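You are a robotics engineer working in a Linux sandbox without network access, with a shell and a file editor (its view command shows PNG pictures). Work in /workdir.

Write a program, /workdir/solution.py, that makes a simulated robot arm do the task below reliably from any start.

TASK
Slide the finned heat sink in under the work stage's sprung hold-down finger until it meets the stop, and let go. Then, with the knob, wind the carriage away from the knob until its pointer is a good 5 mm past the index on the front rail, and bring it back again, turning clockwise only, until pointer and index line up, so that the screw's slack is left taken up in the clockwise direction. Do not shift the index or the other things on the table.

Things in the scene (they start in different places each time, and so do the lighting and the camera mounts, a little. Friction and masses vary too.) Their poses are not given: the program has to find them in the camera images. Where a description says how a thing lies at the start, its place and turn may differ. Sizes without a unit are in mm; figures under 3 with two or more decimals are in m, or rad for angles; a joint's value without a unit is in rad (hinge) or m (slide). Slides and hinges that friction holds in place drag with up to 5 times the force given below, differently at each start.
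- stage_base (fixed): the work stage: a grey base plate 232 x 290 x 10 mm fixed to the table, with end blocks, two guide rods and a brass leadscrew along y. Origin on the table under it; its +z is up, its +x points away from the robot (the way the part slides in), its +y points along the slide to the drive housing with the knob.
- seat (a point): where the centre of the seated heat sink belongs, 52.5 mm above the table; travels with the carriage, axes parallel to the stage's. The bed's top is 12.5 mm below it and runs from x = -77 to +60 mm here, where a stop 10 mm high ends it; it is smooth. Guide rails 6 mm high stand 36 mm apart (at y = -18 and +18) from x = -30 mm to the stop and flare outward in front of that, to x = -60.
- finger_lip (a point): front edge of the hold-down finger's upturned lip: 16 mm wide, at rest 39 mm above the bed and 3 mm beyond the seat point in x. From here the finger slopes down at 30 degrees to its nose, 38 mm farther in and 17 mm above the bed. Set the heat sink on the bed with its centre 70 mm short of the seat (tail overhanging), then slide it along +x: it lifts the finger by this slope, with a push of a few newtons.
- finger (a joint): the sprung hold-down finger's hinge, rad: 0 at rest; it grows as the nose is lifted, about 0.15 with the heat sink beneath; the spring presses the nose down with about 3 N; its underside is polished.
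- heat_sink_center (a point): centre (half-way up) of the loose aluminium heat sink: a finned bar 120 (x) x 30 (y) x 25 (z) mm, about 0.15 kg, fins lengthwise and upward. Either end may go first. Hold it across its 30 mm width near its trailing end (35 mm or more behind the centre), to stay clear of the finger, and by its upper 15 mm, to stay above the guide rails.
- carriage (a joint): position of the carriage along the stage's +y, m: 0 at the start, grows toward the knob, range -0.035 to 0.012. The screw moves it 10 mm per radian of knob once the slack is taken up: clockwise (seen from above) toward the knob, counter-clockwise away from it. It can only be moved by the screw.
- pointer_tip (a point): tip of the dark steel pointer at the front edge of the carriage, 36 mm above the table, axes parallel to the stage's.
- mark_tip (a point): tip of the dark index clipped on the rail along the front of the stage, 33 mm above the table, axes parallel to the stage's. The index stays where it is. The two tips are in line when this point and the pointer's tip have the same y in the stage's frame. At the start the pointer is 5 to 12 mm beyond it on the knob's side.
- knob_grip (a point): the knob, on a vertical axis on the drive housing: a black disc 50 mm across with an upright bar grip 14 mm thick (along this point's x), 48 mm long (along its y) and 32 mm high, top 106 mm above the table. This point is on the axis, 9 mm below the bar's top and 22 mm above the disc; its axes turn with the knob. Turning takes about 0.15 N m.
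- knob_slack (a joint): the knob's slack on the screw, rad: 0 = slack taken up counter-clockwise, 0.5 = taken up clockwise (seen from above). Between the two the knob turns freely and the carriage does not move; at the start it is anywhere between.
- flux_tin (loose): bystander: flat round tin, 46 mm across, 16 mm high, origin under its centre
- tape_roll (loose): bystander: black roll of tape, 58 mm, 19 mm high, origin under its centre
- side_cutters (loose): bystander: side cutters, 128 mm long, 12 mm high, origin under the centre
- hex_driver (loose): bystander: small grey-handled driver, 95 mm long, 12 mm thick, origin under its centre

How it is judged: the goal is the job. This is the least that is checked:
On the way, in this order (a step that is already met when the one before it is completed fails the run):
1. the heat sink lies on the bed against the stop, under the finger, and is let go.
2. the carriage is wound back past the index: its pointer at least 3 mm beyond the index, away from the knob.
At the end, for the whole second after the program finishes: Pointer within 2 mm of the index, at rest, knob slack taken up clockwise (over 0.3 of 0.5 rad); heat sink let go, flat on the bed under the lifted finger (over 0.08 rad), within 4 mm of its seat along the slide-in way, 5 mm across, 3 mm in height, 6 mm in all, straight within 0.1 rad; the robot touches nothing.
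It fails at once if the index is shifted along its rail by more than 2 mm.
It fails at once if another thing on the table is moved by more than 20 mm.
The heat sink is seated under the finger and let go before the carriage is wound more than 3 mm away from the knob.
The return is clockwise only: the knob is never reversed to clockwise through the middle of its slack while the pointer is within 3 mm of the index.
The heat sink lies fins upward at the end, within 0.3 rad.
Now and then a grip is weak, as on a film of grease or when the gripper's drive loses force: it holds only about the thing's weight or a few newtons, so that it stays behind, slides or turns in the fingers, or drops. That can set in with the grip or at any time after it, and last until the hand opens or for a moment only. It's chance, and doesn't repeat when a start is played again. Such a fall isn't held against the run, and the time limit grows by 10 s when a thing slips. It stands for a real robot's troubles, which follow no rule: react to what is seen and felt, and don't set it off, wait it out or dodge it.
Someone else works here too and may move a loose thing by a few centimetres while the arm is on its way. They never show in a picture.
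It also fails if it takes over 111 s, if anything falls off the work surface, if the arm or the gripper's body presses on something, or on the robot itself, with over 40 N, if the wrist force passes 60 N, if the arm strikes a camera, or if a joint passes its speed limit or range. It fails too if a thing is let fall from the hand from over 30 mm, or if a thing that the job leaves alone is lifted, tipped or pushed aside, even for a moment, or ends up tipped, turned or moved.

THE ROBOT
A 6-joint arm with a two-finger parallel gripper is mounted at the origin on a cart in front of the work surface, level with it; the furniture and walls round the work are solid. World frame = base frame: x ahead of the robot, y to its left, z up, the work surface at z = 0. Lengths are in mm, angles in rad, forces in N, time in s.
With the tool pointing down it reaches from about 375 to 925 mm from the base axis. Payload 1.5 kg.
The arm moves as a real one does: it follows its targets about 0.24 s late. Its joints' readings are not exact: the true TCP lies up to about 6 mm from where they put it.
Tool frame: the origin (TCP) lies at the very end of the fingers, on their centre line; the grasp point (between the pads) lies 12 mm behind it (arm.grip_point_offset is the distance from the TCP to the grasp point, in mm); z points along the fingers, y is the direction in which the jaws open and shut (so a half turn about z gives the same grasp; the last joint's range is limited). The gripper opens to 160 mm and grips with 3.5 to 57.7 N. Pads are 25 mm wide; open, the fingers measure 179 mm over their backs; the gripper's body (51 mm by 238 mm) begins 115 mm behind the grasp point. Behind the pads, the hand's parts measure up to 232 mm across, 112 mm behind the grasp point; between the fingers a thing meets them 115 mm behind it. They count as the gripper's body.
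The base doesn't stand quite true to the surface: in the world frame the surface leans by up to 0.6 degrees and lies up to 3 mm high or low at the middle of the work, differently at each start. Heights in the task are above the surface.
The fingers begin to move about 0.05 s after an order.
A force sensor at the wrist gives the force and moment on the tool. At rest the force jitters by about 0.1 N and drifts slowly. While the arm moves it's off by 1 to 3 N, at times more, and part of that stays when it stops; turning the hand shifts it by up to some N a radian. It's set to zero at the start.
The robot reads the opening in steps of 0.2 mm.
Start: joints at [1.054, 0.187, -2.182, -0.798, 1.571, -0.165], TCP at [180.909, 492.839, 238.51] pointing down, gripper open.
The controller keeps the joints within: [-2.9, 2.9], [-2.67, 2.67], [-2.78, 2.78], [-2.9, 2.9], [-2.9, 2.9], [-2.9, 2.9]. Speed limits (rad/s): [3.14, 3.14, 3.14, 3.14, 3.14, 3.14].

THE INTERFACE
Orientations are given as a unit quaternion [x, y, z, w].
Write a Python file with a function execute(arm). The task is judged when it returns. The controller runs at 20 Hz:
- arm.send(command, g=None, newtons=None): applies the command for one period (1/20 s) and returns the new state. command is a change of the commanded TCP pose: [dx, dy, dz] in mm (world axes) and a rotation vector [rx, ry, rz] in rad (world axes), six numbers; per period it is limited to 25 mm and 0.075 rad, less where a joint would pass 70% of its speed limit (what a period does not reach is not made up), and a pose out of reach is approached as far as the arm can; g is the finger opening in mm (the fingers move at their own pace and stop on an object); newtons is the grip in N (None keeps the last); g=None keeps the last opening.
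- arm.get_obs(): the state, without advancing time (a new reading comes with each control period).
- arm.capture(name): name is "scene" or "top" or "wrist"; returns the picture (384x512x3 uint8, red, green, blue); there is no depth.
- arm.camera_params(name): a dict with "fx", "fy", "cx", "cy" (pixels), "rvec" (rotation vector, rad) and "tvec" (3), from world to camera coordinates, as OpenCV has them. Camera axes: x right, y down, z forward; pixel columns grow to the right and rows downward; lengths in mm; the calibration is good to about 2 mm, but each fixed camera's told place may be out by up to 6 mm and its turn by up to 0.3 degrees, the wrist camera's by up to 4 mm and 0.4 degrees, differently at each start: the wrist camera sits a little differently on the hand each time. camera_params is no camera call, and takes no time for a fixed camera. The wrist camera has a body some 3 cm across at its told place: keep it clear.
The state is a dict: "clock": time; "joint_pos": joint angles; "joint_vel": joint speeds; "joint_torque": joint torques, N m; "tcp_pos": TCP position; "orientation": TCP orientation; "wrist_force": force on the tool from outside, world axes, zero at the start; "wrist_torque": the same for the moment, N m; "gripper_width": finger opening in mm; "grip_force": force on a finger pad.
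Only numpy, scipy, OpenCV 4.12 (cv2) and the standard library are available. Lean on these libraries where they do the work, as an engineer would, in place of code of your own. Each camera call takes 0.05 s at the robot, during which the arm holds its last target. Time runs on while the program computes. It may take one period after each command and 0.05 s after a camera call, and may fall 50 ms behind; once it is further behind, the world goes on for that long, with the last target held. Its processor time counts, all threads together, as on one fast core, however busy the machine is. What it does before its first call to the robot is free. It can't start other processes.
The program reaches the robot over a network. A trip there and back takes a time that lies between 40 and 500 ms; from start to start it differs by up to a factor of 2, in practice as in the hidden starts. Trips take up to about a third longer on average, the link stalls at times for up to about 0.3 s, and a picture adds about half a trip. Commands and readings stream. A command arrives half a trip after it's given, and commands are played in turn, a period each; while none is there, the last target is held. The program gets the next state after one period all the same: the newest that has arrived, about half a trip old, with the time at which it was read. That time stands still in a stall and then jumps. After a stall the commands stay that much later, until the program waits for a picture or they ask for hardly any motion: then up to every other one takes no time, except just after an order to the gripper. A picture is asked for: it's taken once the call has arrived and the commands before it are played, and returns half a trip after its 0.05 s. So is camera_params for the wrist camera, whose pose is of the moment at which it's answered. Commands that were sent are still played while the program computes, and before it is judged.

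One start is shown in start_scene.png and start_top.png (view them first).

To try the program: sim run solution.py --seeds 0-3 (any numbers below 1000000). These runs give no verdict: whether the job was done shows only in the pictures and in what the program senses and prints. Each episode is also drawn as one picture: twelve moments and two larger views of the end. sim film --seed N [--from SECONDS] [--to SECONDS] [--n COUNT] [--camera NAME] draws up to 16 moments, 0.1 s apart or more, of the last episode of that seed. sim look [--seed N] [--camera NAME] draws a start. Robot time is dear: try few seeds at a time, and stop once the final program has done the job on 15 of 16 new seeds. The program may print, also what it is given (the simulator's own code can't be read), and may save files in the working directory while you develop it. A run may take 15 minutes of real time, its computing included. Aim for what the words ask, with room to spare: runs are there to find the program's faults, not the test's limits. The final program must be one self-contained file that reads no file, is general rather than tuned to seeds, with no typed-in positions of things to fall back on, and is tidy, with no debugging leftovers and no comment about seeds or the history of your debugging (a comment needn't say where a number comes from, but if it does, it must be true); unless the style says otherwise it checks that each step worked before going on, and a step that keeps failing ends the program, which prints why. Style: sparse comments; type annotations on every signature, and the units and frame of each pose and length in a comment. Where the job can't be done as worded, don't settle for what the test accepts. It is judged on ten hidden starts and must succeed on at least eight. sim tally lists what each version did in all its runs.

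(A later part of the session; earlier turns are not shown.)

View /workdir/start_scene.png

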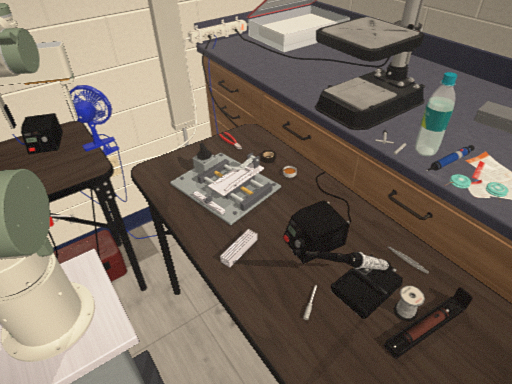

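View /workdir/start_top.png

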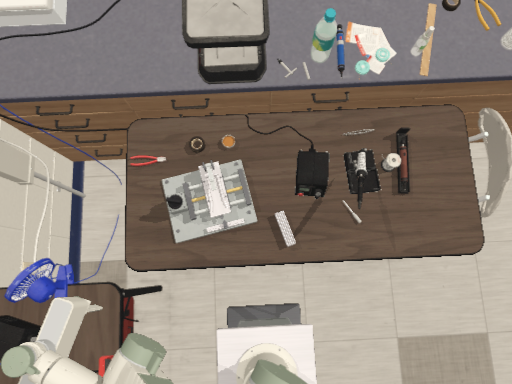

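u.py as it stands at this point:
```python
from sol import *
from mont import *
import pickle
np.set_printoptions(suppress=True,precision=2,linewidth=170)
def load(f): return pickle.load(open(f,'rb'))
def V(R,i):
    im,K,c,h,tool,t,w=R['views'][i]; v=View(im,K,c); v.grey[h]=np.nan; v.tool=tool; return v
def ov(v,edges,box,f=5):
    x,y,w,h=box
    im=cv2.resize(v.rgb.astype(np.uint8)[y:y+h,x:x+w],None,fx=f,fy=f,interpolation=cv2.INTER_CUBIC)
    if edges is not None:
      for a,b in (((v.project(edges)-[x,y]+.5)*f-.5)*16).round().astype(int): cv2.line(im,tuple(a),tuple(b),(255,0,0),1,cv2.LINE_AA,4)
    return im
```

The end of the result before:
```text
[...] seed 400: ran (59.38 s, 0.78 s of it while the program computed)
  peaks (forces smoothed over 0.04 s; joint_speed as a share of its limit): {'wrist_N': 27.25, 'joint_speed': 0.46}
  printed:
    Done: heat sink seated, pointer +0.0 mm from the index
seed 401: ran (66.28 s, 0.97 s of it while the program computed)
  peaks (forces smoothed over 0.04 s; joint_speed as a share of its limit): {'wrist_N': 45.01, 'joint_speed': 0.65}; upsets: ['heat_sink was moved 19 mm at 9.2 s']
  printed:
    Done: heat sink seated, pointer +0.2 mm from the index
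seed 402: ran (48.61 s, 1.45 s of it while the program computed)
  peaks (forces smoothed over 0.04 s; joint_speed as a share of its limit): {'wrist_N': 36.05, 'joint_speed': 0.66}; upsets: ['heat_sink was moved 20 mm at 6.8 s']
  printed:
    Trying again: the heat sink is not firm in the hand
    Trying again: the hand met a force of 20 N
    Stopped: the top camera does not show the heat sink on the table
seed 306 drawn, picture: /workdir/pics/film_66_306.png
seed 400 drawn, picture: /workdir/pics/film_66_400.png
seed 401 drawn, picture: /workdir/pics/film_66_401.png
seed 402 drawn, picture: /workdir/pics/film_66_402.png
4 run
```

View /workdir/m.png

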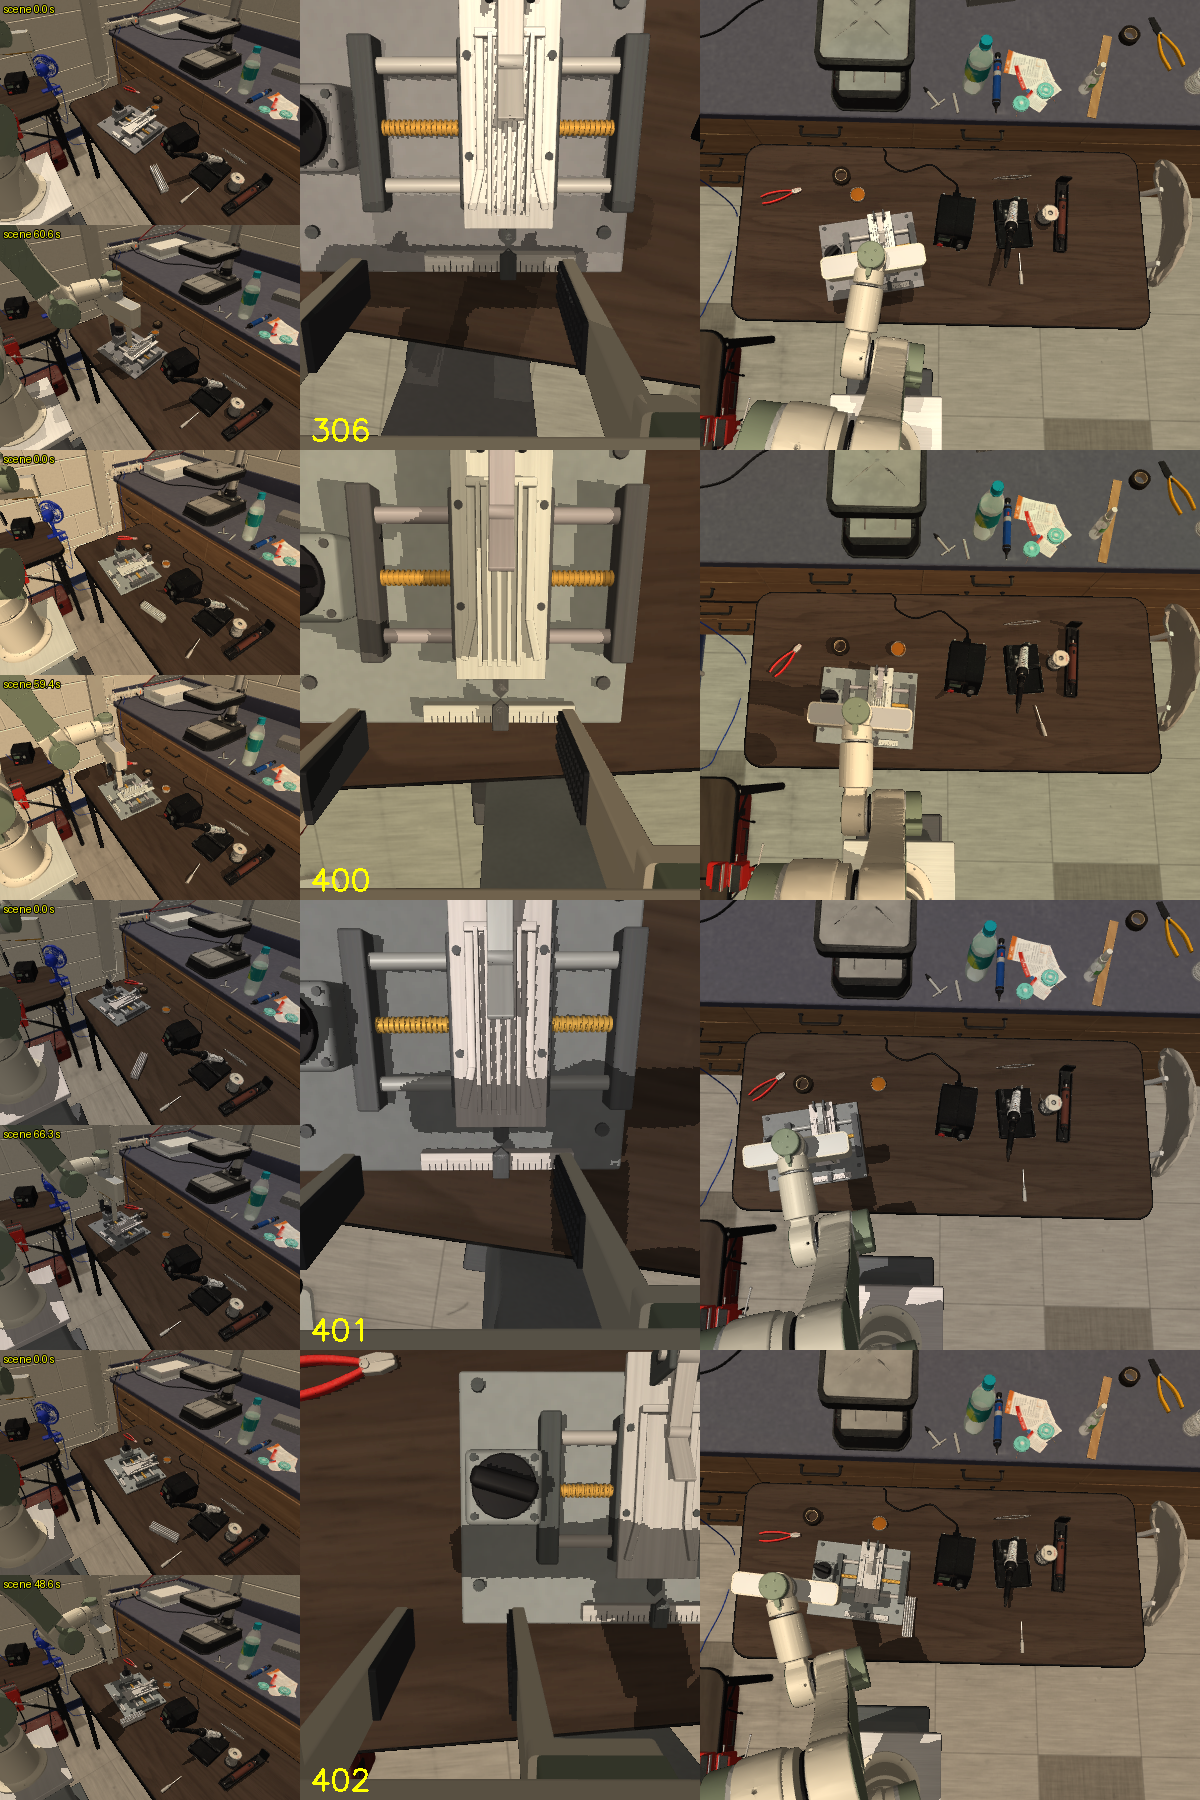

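```bash
cd /workdir && sim film --seed 402 --from 14 --to 44 --n 16 --camera wrist; sim tally | tail -2; cat flog.py
```

```text
picture: /workdir/pics/part_3_402.png
version 20, peek.py: 1 runs, on seeds 306; peak wrist force 19 N, highest fall 0 mm, largest shift of a thing to be left alone 0 mm
version 21, solution.py as it stands: 4 runs, on seeds 306,400-402; peak wrist force 45 N, highest fall 14 mm, largest shift of a thing to be left alone 0 mm
import sys,pickle,numpy as np
np.set_printoptions(suppress=True,precision=2,linewidth=170)
R=pickle.load(open(sys.argv[1],'rb'))
for s in [s for s in R['log'] if float(sys.argv[2])<=s['clock']<=float(sys.argv[3])][::int(sys.argv[4])]: print('%.2f'%s['clock'],s['tcp_pos'],s['wrist_force'].round(1),s['wrist_torque'],'%.1f %.1f'%(s['gripper_width'],s['grip_force']))
```

View /workdir/pics/part_3_402.png

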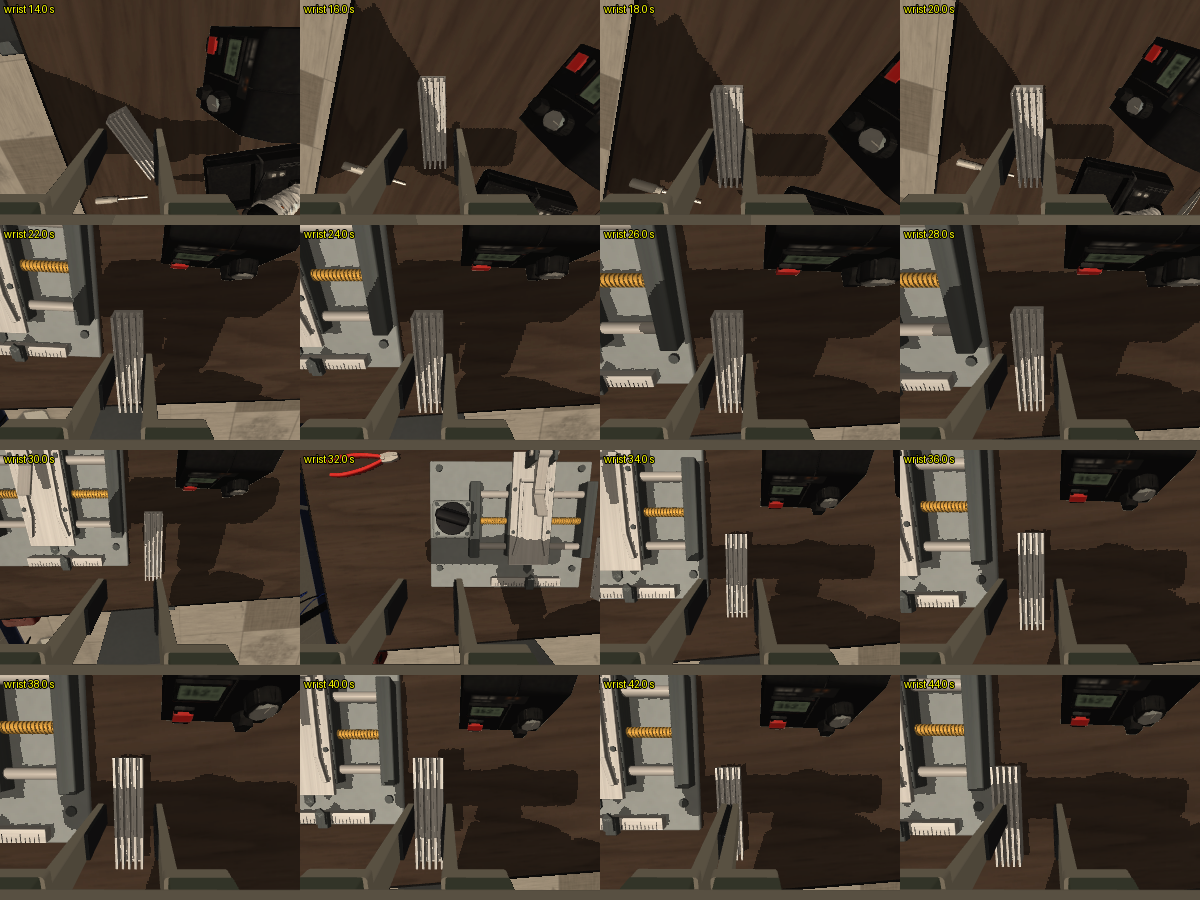

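```bash
cd /workdir && sim film --seed 402 --from 39.4 --to 43.9 --n 16 --camera wrist; sim run dev.py --seeds 401
```

View /workdir/pics/part_4_402.png

```text
picture: /workdir/pics/part_4_402.png
seed 401: ran (67.08 s, 0.95 s of it while the program computed)
  peaks (forces smoothed over 0.04 s; joint_speed as a share of its limit): {'wrist_N': 45.28, 'joint_speed': 0.65}; upsets: ['heat_sink was moved 19 mm at 9.1 s']
  printed:
    4.8 #3 measure_stage [ 1.72 -0.62  0.5 ] -30.0 | F [0.  0.2 0. ] w 160.0
    4.8 #3 measure_stage [ 0.02  0.06 -0.08] -30.06 | F [0.  0.2 0. ] w 160.0
    4.8 #3 measure_index -38.59 | F [0.  0.2 0. ] w 160.0
    4.8 #3 gate -76.0 iron [12.  0.  0. 14.] 105 | F [0.  0.2 0. ] w 160.0
    6.2 #3 plan_hold 30.0 0.0 0.6 -2.42 37.5 | F [0.2 0.2 0.3] w 52.5
    12.9 #4 measure_sink [ 439.83 -215.98   -0.32] [ 2.01 14.17 -0.32] 0.76 | F [ 0.1 -0.5 -0.3] w 52.0
    12.9 #4 plan_hold 30.0 0.0 0.6 -2.46 39.21 | F [ 0.1 -0.5 -0.3] w 52.0
    14.4 #5 measure_sink [ 440.1  -216.15   -0.1 ] [-0.1   0.3   0.22] 0.69 | F [ 0.2 -0.4 -0. ] w 52.0
    27.1 #6 touch True 9.08 | F [-1.2 -0.7  5. ] w 29.5
    29.9 #7 measure_stage [-1.24  0.05 -0.64] -29.6 | F [ 0.3 -0.3 -0.2] w 52.0
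    29.9 #7 measure_on_bed -65.0  | F [ 0.3 -0.3 -0.2] w 52.0
    40.2 #7 touch True 9.94 | F [-10.1  -2.8  18.1] w 30.0
    42.9 #8 measure_stage [0.55 0.11 0.55] -29.6 | F [ 0.2  0.  -0.2] w 52.0
    42.9 #8 measure_on_bed 0.0  | F [ 0.2  0.  -0.2] w 52.0
    45.5 #9 measure_stage [ 3.31 -0.36  1.12] -30.03 | F [ 0.3 -0.3 -0.2] w 104.1
    45.5 #9 measure_bar -1.68 | F [ 0.3 -0.3 -0.2] w 104.1
    49.4 #10 measure_stage [-1.02 -0.6  -1.37] -30.39 | F [ 0.3 -0.6 -0. ] w 52.0
    54.6 #11 measure_stage [-0.21 -0.2   0.96] -44.8 | F [-4.9 -1.5  4.1] w 13.8
    56.1 #12 measure_stage [-0.05  0.07 -0.09] -46.23 | F [-4.5 -1.   1.3] w 13.8
    58.5 #13 measure_stage [-0.17  0.06 -0.13] -44.57 | F [ -3.8   1.7 -15.6] w 13.8
    60.5 #14 measure_stage [ 0.22  0.06 -0.13] -39.67 | F [ -6.4   1.3 -18.5] w 13.8
    62.0 #15 measure_stage [0.05 0.14 0.01] -38.59 | F [ -8.7  -0.  -14.7] w 13.8
    65.6 #16 measure_stage [-1.9   0.34 -0.47] -38.34 | F [ 0.4 -0.3 -0.1] w 104.1
    65.6 #16 measure_index -38.44 | F [ 0.4 -0.3 -0.1] w 104.1
    Done: heat sink seated, pointer +0.1 mm from the index
    d/r5335.pk
    weak []
seed 401 drawn, picture: /workdir/pics/film_67_401.png
1 run
```

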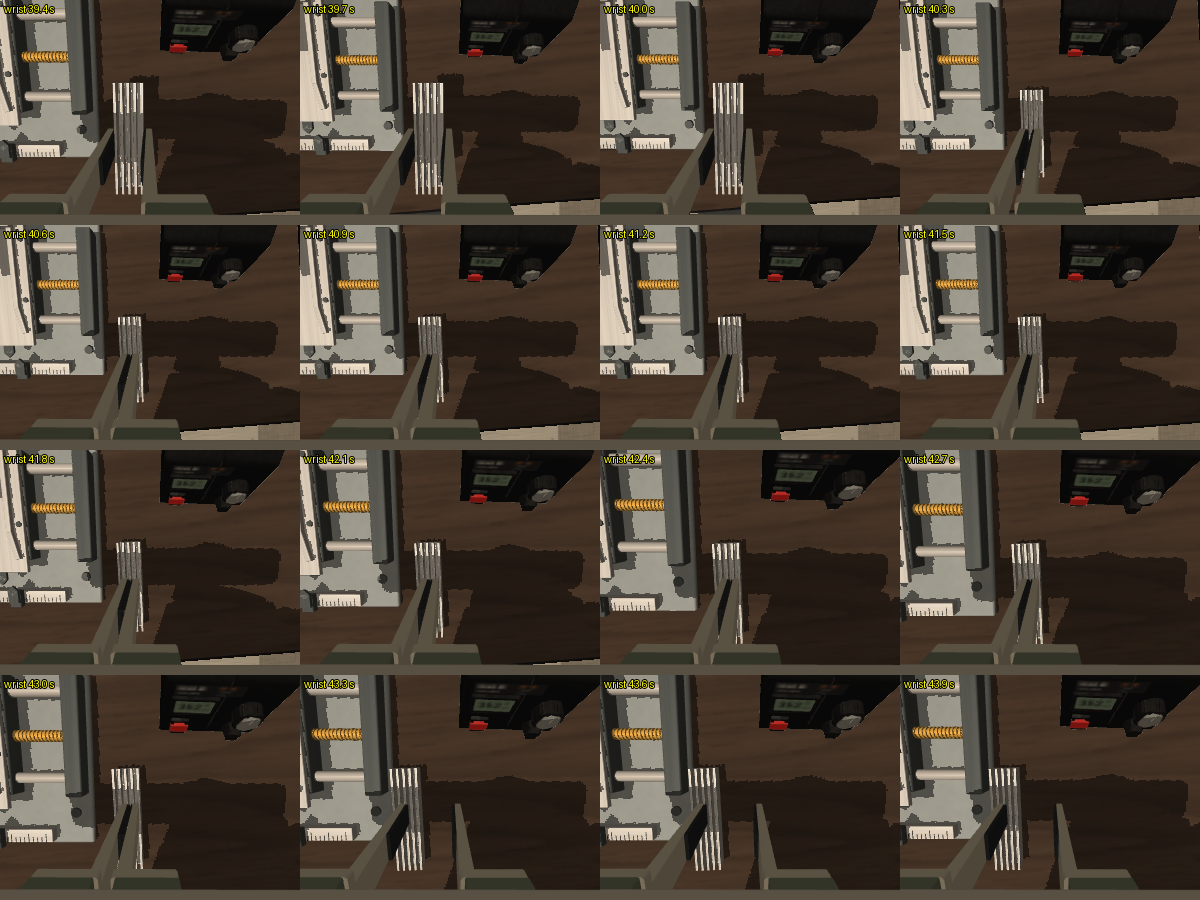

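```bash
cd /workdir && python3 - <<'E'
import pickle,numpy as np
L=pickle.load(open('d/r5335.pk','rb'))['log']; f=np.array([np.linalg.norm(s['wrist_force']) for s in L]); t=np.array([s['clock'] for s in L])
print([(int(k),round(f[(t>=k)&(t<k+1)].max())) for k in range(0,66) if ((t>=k)&(t<k+1)).any() and f[(t>=k)&(t<k+1)].max()>8])
E
python3 flog.py d/r5335.pk 50 63 3
cp dev.py peek.py && cat >> peek.py <<'E'
def _run(s):
    s.enter_gate(); s.pick_up(); s.carry_to_gate(); v=s.robot.look(0.); _R['gate']=s.robot.tool@inv(s.hold.tool); mark('slip',measure_slip(v,_R['gate']),s.robot.squeeze)
Job.run=_run
E
cp pics/film_66_402.png f402.png; sim run peek.py --seeds 402
```

```text
[(27, 21), (33, 11), (34, 16), (35, 20), (36, 12), (37, 13), (38, 12), (39, 12), (40, 33), (50, 57), (51, 41), (52, 20), (53, 13), (58, 20), (59, 24), (60, 22), (61, 20), (62, 17)]
50.05 [544.5  333.1   85.08] [ 0.2 -0.3 -0.3] [-0.02  0.   -0.  ] 52.0 0.0
50.16 [544.5  333.02  84.97] [ 0.3 -0.4 -0.1] [-0.03 -0.   -0.  ] 47.7 0.0
50.30 [544.47 333.03  84.95] [-4.6 -2.3  6.3] [-0.68  1.51  0.02] 21.8 3.6
50.50 [540.98 333.04  84.49] [-24.5 -11.8  28.5] [-2.7   6.4   0.15] 13.8 54.0
50.62 [540.99 333.04  84.48] [-24.6 -11.9  29.7] [-2.67  6.46  0.16] 13.8 54.0
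50.77 [540.97 333.03  84.47] [-25.  -12.   30.8] [-2.72  6.58  0.17] 13.8 54.0
50.94 [540.97 333.03  84.48] [-25.1 -12.   30.4] [-2.67  6.63  0.18] 13.8 54.0
51.08 [540.96 333.06  84.47] [-25.1 -12.   30.6] [-2.67  6.63  0.15] 13.8 54.0
51.22 [540.96 333.03  84.48] [-24.2 -11.6  28.8] [-2.55  6.39  0.15] 13.8 54.0
51.38 [540.89 333.02  84.51] [-22.2 -10.8  26.1] [-2.29  5.82  0.12] 13.8 54.0
51.54 [540.85 332.99  84.56] [-18.9  -9.3  23. ] [-1.92  4.98  0.11] 13.8 54.0
51.69 [540.77 332.96  84.54] [-16.3  -7.6  20. ] [-1.65  4.36 -0.06] 13.8 54.0
51.85 [540.74 332.91  84.57] [-14.7  -6.7  17.5] [-1.45  3.86 -0.08] 13.8 54.0
51.99 [540.67 332.96  84.65] [-13.5  -5.7  15.3] [-1.29  3.49 -0.08] 13.8 54.0
52.15 [540.6  332.91  84.61] [-11.6  -5.3  13.7] [-1.13  3.15 -0.1 ] 13.8 54.0
52.27 [540.59 332.91  84.66] [-10.6  -4.8  12.9] [-1.03  2.94 -0.1 ] 13.8 54.0
52.44 [540.54 332.87  84.7 ] [-10.1  -4.8  10.7] [-0.92  2.74 -0.11] 13.8 54.0
52.59 [540.51 332.79  84.67] [-9.6 -4.2 11.1] [-0.75  2.68 -0.11] 13.8 54.0
52.71 [540.44 332.77  84.65] [-9.5 -3.8 10.6] [-0.7   2.56 -0.12] 13.8 54.0
52.88 [540.46 332.73  84.73] [-9.  -2.8  8.8] [-0.64  2.42 -0.13] 13.8 54.0
53.03 [540.4  332.68  84.7 ] [-8.4 -3.7  8.5] [-0.59  2.29 -0.13] 13.8 54.0
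53.17 [540.37 332.64  84.67] [-8.  -3.3  8.6] [-0.55  2.2  -0.13] 13.8 54.0
53.32 [540.36 332.61  84.71] [-6.9 -2.6  7.5] [-0.51  2.1  -0.14] 13.8 54.0
53.45 [540.34 332.57  84.67] [-7.  -1.6  7.2] [-0.49  1.99 -0.15] 13.8 54.0
53.63 [540.34 332.57  84.71] [-7.  -2.2  6.4] [-0.43  1.87 -0.14] 13.8 54.0
53.79 [540.32 332.52  84.69] [-6.2 -1.9  6. ] [-0.39  1.76 -0.15] 13.8 54.0
53.93 [540.31 332.52  84.72] [-5.8 -1.8  5.4] [-0.35  1.67 -0.16] 13.8 54.0
54.64 [540.29 332.49  84.7 ] [-5.  -1.5  4. ] [-0.23  1.4  -0.15] 13.8 54.0
54.79 [540.33 332.51  84.74] [-4.9 -1.6  4. ] [-0.23  1.4  -0.15] 13.8 54.0
54.94 [540.3  332.5   84.72] [-5.  -1.4  4.1] [-0.23  1.4  -0.16] 13.8 54.0
55.09 [540.26 332.49  84.7 ] [-4.9 -1.   4.1] [-0.19  1.37 -0.16] 13.8 54.0
55.23 [540.24 332.48  84.7 ] [-4.9 -1.2  3.6] [-0.2   1.36 -0.17] 13.8 54.0
55.39 [540.31 332.46  84.74] [-4.6 -1.4  3.6] [-0.2   1.34 -0.16] 13.8 54.0
55.54 [540.33 332.44  84.73] [-4.7 -1.   3.3] [-0.19  1.3  -0.16] 13.8 54.0
56.22 [540.31 332.42  84.75] [-4.6 -1.   1.4] [-0.1   1.3  -0.17] 13.8 54.0
56.38 [540.29 332.42  84.74] [-4.7 -0.9  1.4] [-0.11  1.31 -0.16] 13.8 54.0
56.53 [540.29 332.48  84.75] [-4.7 -0.8  1.3] [-0.1   1.31 -0.15] 13.8 54.0
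56.68 [540.25 332.45  84.72] [-4.3 -1.1  1.5] [-0.11  1.29  0.05] 13.8 54.0
56.82 [540.28 332.49  84.76] [-4.3 -1.  -0.9] [-0.03  1.18  0.05] 13.8 54.0
56.98 [540.3  332.52  84.8 ] [-3.5 -1.2 -1.4] [-0.08  1.07  0.05] 13.8 54.0
57.12 [540.29 332.57  84.77] [-4.5 -1.9 -1.8] [-0.29  1.23  0.05] 13.8 54.0
57.27 [540.29 332.63  84.8 ] [-3.7 -2.  -2.1] [-0.22  1.08  0.06] 13.8 54.0
57.42 [540.32 332.62  84.79] [-3.3 -1.3 -3.7] [-0.11  0.88  0.05] 13.8 54.0
57.57 [540.3  332.73  84.83] [-2.2 -1.3 -5.3] [-0.    0.65  0.19] 13.8 54.0
57.73 [540.26 332.71  84.79] [-1.5 -0.9 -6.3] [0.1  0.45 0.19] 13.8 54.0
57.88 [540.32 332.71  84.81] [-2.8 -1.1 -6.7] [0.01 0.74 0.2 ] 13.8 54.0
58.65 [540.35 332.6   84.91] [ -4.    2.2 -17.7] [0.73 0.99 0.18] 13.8 54.0
58.80 [540.32 332.65  84.91] [ -4.2   2.3 -18.7] [0.77 1.05 0.17] 13.8 54.0
58.95 [540.33 332.61  84.9 ] [ -4.2   2.  -18.8] [0.77 1.04 0.17] 13.8 54.0
59.08 [540.38 332.62  84.92] [ -4.7   2.1 -19. ] [0.74 1.11 0.18] 13.8 54.0
59.24 [540.38 332.68  84.91] [ -5.6   1.9 -19.1] [0.65 1.45 0.2 ] 13.8 54.0
59.40 [540.4  332.67  84.94] [ -4.5   2.6 -21.6] [0.81 1.11 0.18] 13.8 54.0
59.55 [540.41 332.71  85.  ] [ -3.6   2.9 -24. ] [0.99 0.74 0.18] 13.8 54.0
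59.66 [540.47 332.72  85.  ] [ -3.5   2.8 -23.8] [0.95 0.82 0.18] 13.8 54.0
59.85 [540.51 332.74  84.99] [ -4.2   3.2 -22.7] [0.89 0.93 0.18] 13.8 54.0
60.00 [540.49 332.74  84.95] [ -4.5   2.2 -21.7] [0.81 1.08 0.19] 13.8 54.0
60.64 [540.51 332.81  84.92] [ -6.5   1.4 -18.5] [0.55 1.62 0.2 ] 13.8 54.0
60.81 [540.53 332.77  84.94] [ -6.5   1.5 -18.6] [0.54 1.63 0.2 ] 13.8 54.0
60.93 [540.52 332.78  84.94] [ -6.7   1.4 -18.4] [0.54 1.63 0.21] 13.8 54.0
61.10 [540.52 332.81  84.93] [ -6.6   1.3 -18.1] [0.52 1.69 0.2 ] 13.8 54.0
61.26 [540.53 332.8   84.9 ] [ -6.7   1.  -17.5] [0.46 1.77 0.22] 13.8 54.0
61.26 [540.53 332.8   84.9 ] [ -6.7   1.  -17.5] [0.46 1.77 0.22] 13.8 54.0
61.56 [540.6  332.78  84.89] [ -7.6   0.5 -16.4] [0.38 1.93 0.21] 13.8 54.0
62.18 [540.55 332.85  84.89] [ -8.6   0.1 -14.6] [0.23 2.22 0.23] 13.8 54.0
62.33 [540.58 332.82  84.9 ] [ -8.8  -0.1 -14.6] [0.23 2.23 0.22] 13.8 54.0
62.50 [548.73 333.09  91.06] [ 1.2 -0.7  1.1] [-0.06 -0.11  0.01] 29.5 0.0
62.65 [547.85 333.37  90.46] [ 0.  -0.3 -0.8] [-0.03  0.04  0.  ] 50.3 0.0
62.74 [546.53 332.99  89.3 ] [ 0.3 -0.3 -0.1] [-0.02 -0.01  0.  ] 51.8 0.0
62.93 [543.94 332.4   86.62] [ 0.4 -0.1 -0.2] [-0.03  0.01 -0.  ] 52.0 0.0
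seed 402: ran (24.27 s, 0.84 s of it while the program computed)
  peaks (forces smoothed over 0.04 s; joint_speed as a share of its limit): {'wrist_N': 2.68, 'joint_speed': 0.66}; upsets: ['heat_sink was moved 20 mm at 6.8 s']
  printed:
    5.2 #3 measure_stage [-0.03  1.34  0.95] -30.0 | F [-0.1  0.2 -0.1] w 160.0
    5.2 #3 measure_stage [0.03 0.01 0.05] -30.06 | F [-0.1  0.2 -0.1] w 160.0
    5.2 #3 measure_index -39.58 | F [-0.1  0.2 -0.1] w 160.0
    5.2 #3 gate -91.0 iron [ 2.  0.  3. 23.] 138 | F [-0.1  0.2 -0.1] w 160.0
    6.6 #3 plan_hold 30.0 -15.0 -0.3 -1.2 22.72 | F [-0.7  0.6 -0.7] w 53.2
    9.0 #4 measure_sink [ 480.23 -285.76    4.49] [-16.92   6.83   4.49] 0.83 | F [ 0.1  0.2 -0.2] w 52.0
    9.0 #4 plan_hold 30.0 0.0 0.3 1.99 27.22 | F [ 0.1  0.2 -0.2] w 52.0
    15.8 #5 measure_sink [ 480.01 -284.8     4.83] [ 0.97 -0.18  0.34] 0.78 | F [-0.1 -0.2  0. ] w 52.0
    22.8 #6 slip [-3.16  0.42  1.57  0.14] 54.0 | F [-0.3 -0.1 -1.5] w 29.8
    Done: heat sink seated, pointer +9.5 mm from the index
    d/r1753.pk
    weak []
seed 402 drawn, picture: /workdir/pics/film_68_402.png
1 run
```

```bash
cd /workdir && cat > t14.py <<'E'
from u import *
import glob
for f in sorted(glob.glob('d/r*.pk')):
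    L=load(f)['log']; k=[i for i,s in enumerate(L) if 12<s['gripper_width']<15 and s['grip_force']>40]
    if not k: continue
    i=k[0]; F=np.array([norm(s['wrist_force']) for s in L]); j=k[-1]
    print(f,L[i+5]['tcp_pos']-L[i-8]['tcp_pos'],L[i+5]['wrist_force'].round(),F[i-3:i+5].max().round(),F[i+10:].max().round(),'release',max(norm(s['tcp_pos'][:2]-L[j]['tcp_pos'][:2]) for s in L[j:j+8]).round(1),'before',F[:i-5].max().round())
R=load('d/r5335.pk'); a=ov(V(R,10),None,(150,150,160,160),4)
R=load('d/r1753.pk'); v=V(R,6); g=R['gate']; s=measure_slip(v,g); print(s); k=g@pose(*s[:3],pitch=s[3])
B=(175,150,100,200); ims=[np.clip(ov(v,e,B,4)*1.6,0,255).astype(np.uint8) for e in (None,apply(g,sink_edges(v.eye_in(g))),apply(k,sink_edges(v.eye_in(k))))]
cv2.imwrite('m.png',np.hstack([np.vstack([a,np.zeros((160,640,3),np.uint8)]),*ims])[...,::-1])
E
python3 t14.py; python3 flog.py d/r1753.pk 16 23 5
```

View /workdir/m.png

```text
d/r1278.pk [ 0.01  0.07 -0.1 ] [ 1. -0. -1.] 3.0 4.0 release 1.5 before 30.0
d/r1890.pk [ 0.18 -0.03 -0.3 ] [ 0.  0. -1.] 2.0 7.0 release 2.2 before 24.0
d/r3359.pk [-0.1  -0.01 -0.21] [ 0. -0. -0.] 3.0 7.0 release 0.5 before 27.0
d/r4600.pk [-0.45  0.01 -1.28] [-2.  1.  2.] 3.0 11.0 release 1.4 before 34.0
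d/r4777.pk [-0.06  0.84 -0.03] [-0. -0.  0.] 0.0 8.0 release 0.5 before 27.0
d/r5177.pk [0.23 0.56 0.  ] [-0. -1.  0.] 1.0 6.0 release 4.0 before 28.0
d/r5335.pk [-3.56 -0.22 -0.78] [-25. -12.  30.] 57.0 41.0 release 9.9 before 33.0
d/r5615.pk [-0.5   0.09 -0.29] [-1. -1.  2.] 2.0 6.0 release 3.8 before 27.0
d/r6738.pk [-0.22  0.17 -0.73] [-0.  0.  1.] 1.0 6.0 release 0.7 before 24.0
d/r682.pk [-1.22  1.44 -0.53] [-11.  -2.  11.] 20.0 36.0 release 1.8 before 30.0
d/r7156.pk [-0.81 -0.02 -0.48] [-9. -3. 11.] 20.0 16.0 release 1.4 before 25.0
d/r8535.pk [-0.3   0.76 -0.14] [ 0. -0.  1.] 0.0 5.0 release 0.0 before 25.0
d/r8816.pk [-0.51 -0.18 -0.45] [-2. -1.  2.] 6.0 7.0 release 0.9 before 21.0
d/r8852.pk [0.46 0.5  0.03] [ 1.  1. -1.] 3.0 7.0 release 1.3 before 22.0
d/r9437.pk [-0.14 -0.51 -0.53] [ 0.  0. -0.] 1.0 8.0 release 1.4 before 27.0
d/r9924.pk [ 0.32  0.34 -0.01] [-1.  0.  1.] 1.0 8.0 release 1.0 before 25.0
[-3.16  0.42  1.57  0.14]
16.03 [ 478.33 -285.85   47.21] [-0.2 -0.2  0.2] [ 0.21  0.1  -0.  ] 52.0 0.0
16.29 [ 478.2  -285.92   47.08] [ 0.1 -0.2  0.2] [ 0.21  0.1  -0.01] 52.0 0.0
16.54 [ 478.3  -286.01   46.43] [-0.2 -0.2  0.1] [ 0.21  0.09 -0.  ] 52.0 0.0
16.75 [ 478.19 -285.88   42.52] [ 0.  -0.2  0.2] [ 0.2  0.1 -0. ] 52.0 0.0
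17.00 [ 477.97 -285.75   33.86] [-0.5 -0.2  0.3] [ 0.22  0.09 -0.01] 52.0 0.0
17.25 [ 477.76 -285.57   24.02] [ 0.2 -0.1  0.1] [ 0.22  0.11 -0.01] 52.0 0.0
17.52 [ 477.87 -285.09   17.23] [-0.  -0.2  0. ] [0.21 0.1  0.  ] 52.0 0.0
17.77 [ 478.11 -285.02   15.89] [ 0.1 -0.1  0. ] [0.21 0.1  0.01] 52.0 0.0
18.03 [ 478.17 -284.94   15.62] [ 0.  -0.   0.8] [0.18 0.12 0.  ] 29.8 54.0
18.24 [ 478.16 -285.01   15.64] [-0.4  0.2  1.7] [ 0.24  0.18 -0.02] 29.8 54.0
18.52 [ 478.22 -284.99   15.64] [-0.7  0.4  2.5] [ 0.28  0.2  -0.01] 29.8 54.0
18.72 [ 477.93 -284.78   15.65] [ 0.4 -0.2 -1.5] [0.22 0.06 0.01] 29.8 54.0
19.03 [ 478.47 -285.2    37.54] [ 0.3 -0.5 -1.3] [0.24 0.09 0.  ] 29.8 54.0
19.28 [ 478.29 -285.14   61.17] [ 0.1 -0.2 -1.2] [ 0.27  0.13 -0.  ] 29.8 54.0
19.52 [ 478.38 -285.19   75.31] [ 0.  -0.3 -1. ] [ 0.27  0.11 -0.01] 29.8 54.0
19.76 [ 477.66 -283.91   77.13] [-0.1 -0.5 -1.6] [ 0.24  0.12 -0.  ] 29.8 54.0
19.98 [ 478.05 -278.17   77.55] [-0.3 -0.3 -1. ] [ 0.26  0.11 -0.  ] 29.8 54.0
20.28 [ 479.   -260.27   77.11] [-0.1 -0.9 -1.7] [0.26 0.05 0.  ] 29.8 54.0
20.53 [ 479.89 -236.72   76.22] [ 0.6  0.1 -1.6] [ 0.28 -0.02  0.  ] 29.8 54.0
20.77 [ 481.77 -209.27   75.85] [-0.3 -0.8 -2. ] [ 0.27 -0.1  -0.  ] 29.8 54.0
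21.01 [ 483.48 -180.87   75.52] [ 0.2  0.7 -2.1] [ 0.23 -0.19  0.  ] 29.8 54.0
21.27 [ 485.28 -148.93   75.14] [ 0.1  0.1 -1.6] [ 0.16 -0.24 -0.  ] 29.8 54.0
21.53 [ 486.65 -122.11   74.84] [-0.2 -0.3 -1.5] [ 0.1  -0.28 -0.01] 29.8 54.0
21.77 [ 487.55 -103.27   74.58] [-0.5 -0.3 -2.2] [ 0.04 -0.29  0.  ] 29.8 54.0
22.02 [488.06 -92.28  74.42] [ 0.1  0.5 -1.4] [ 0.02 -0.3  -0.01] 29.8 54.0
```

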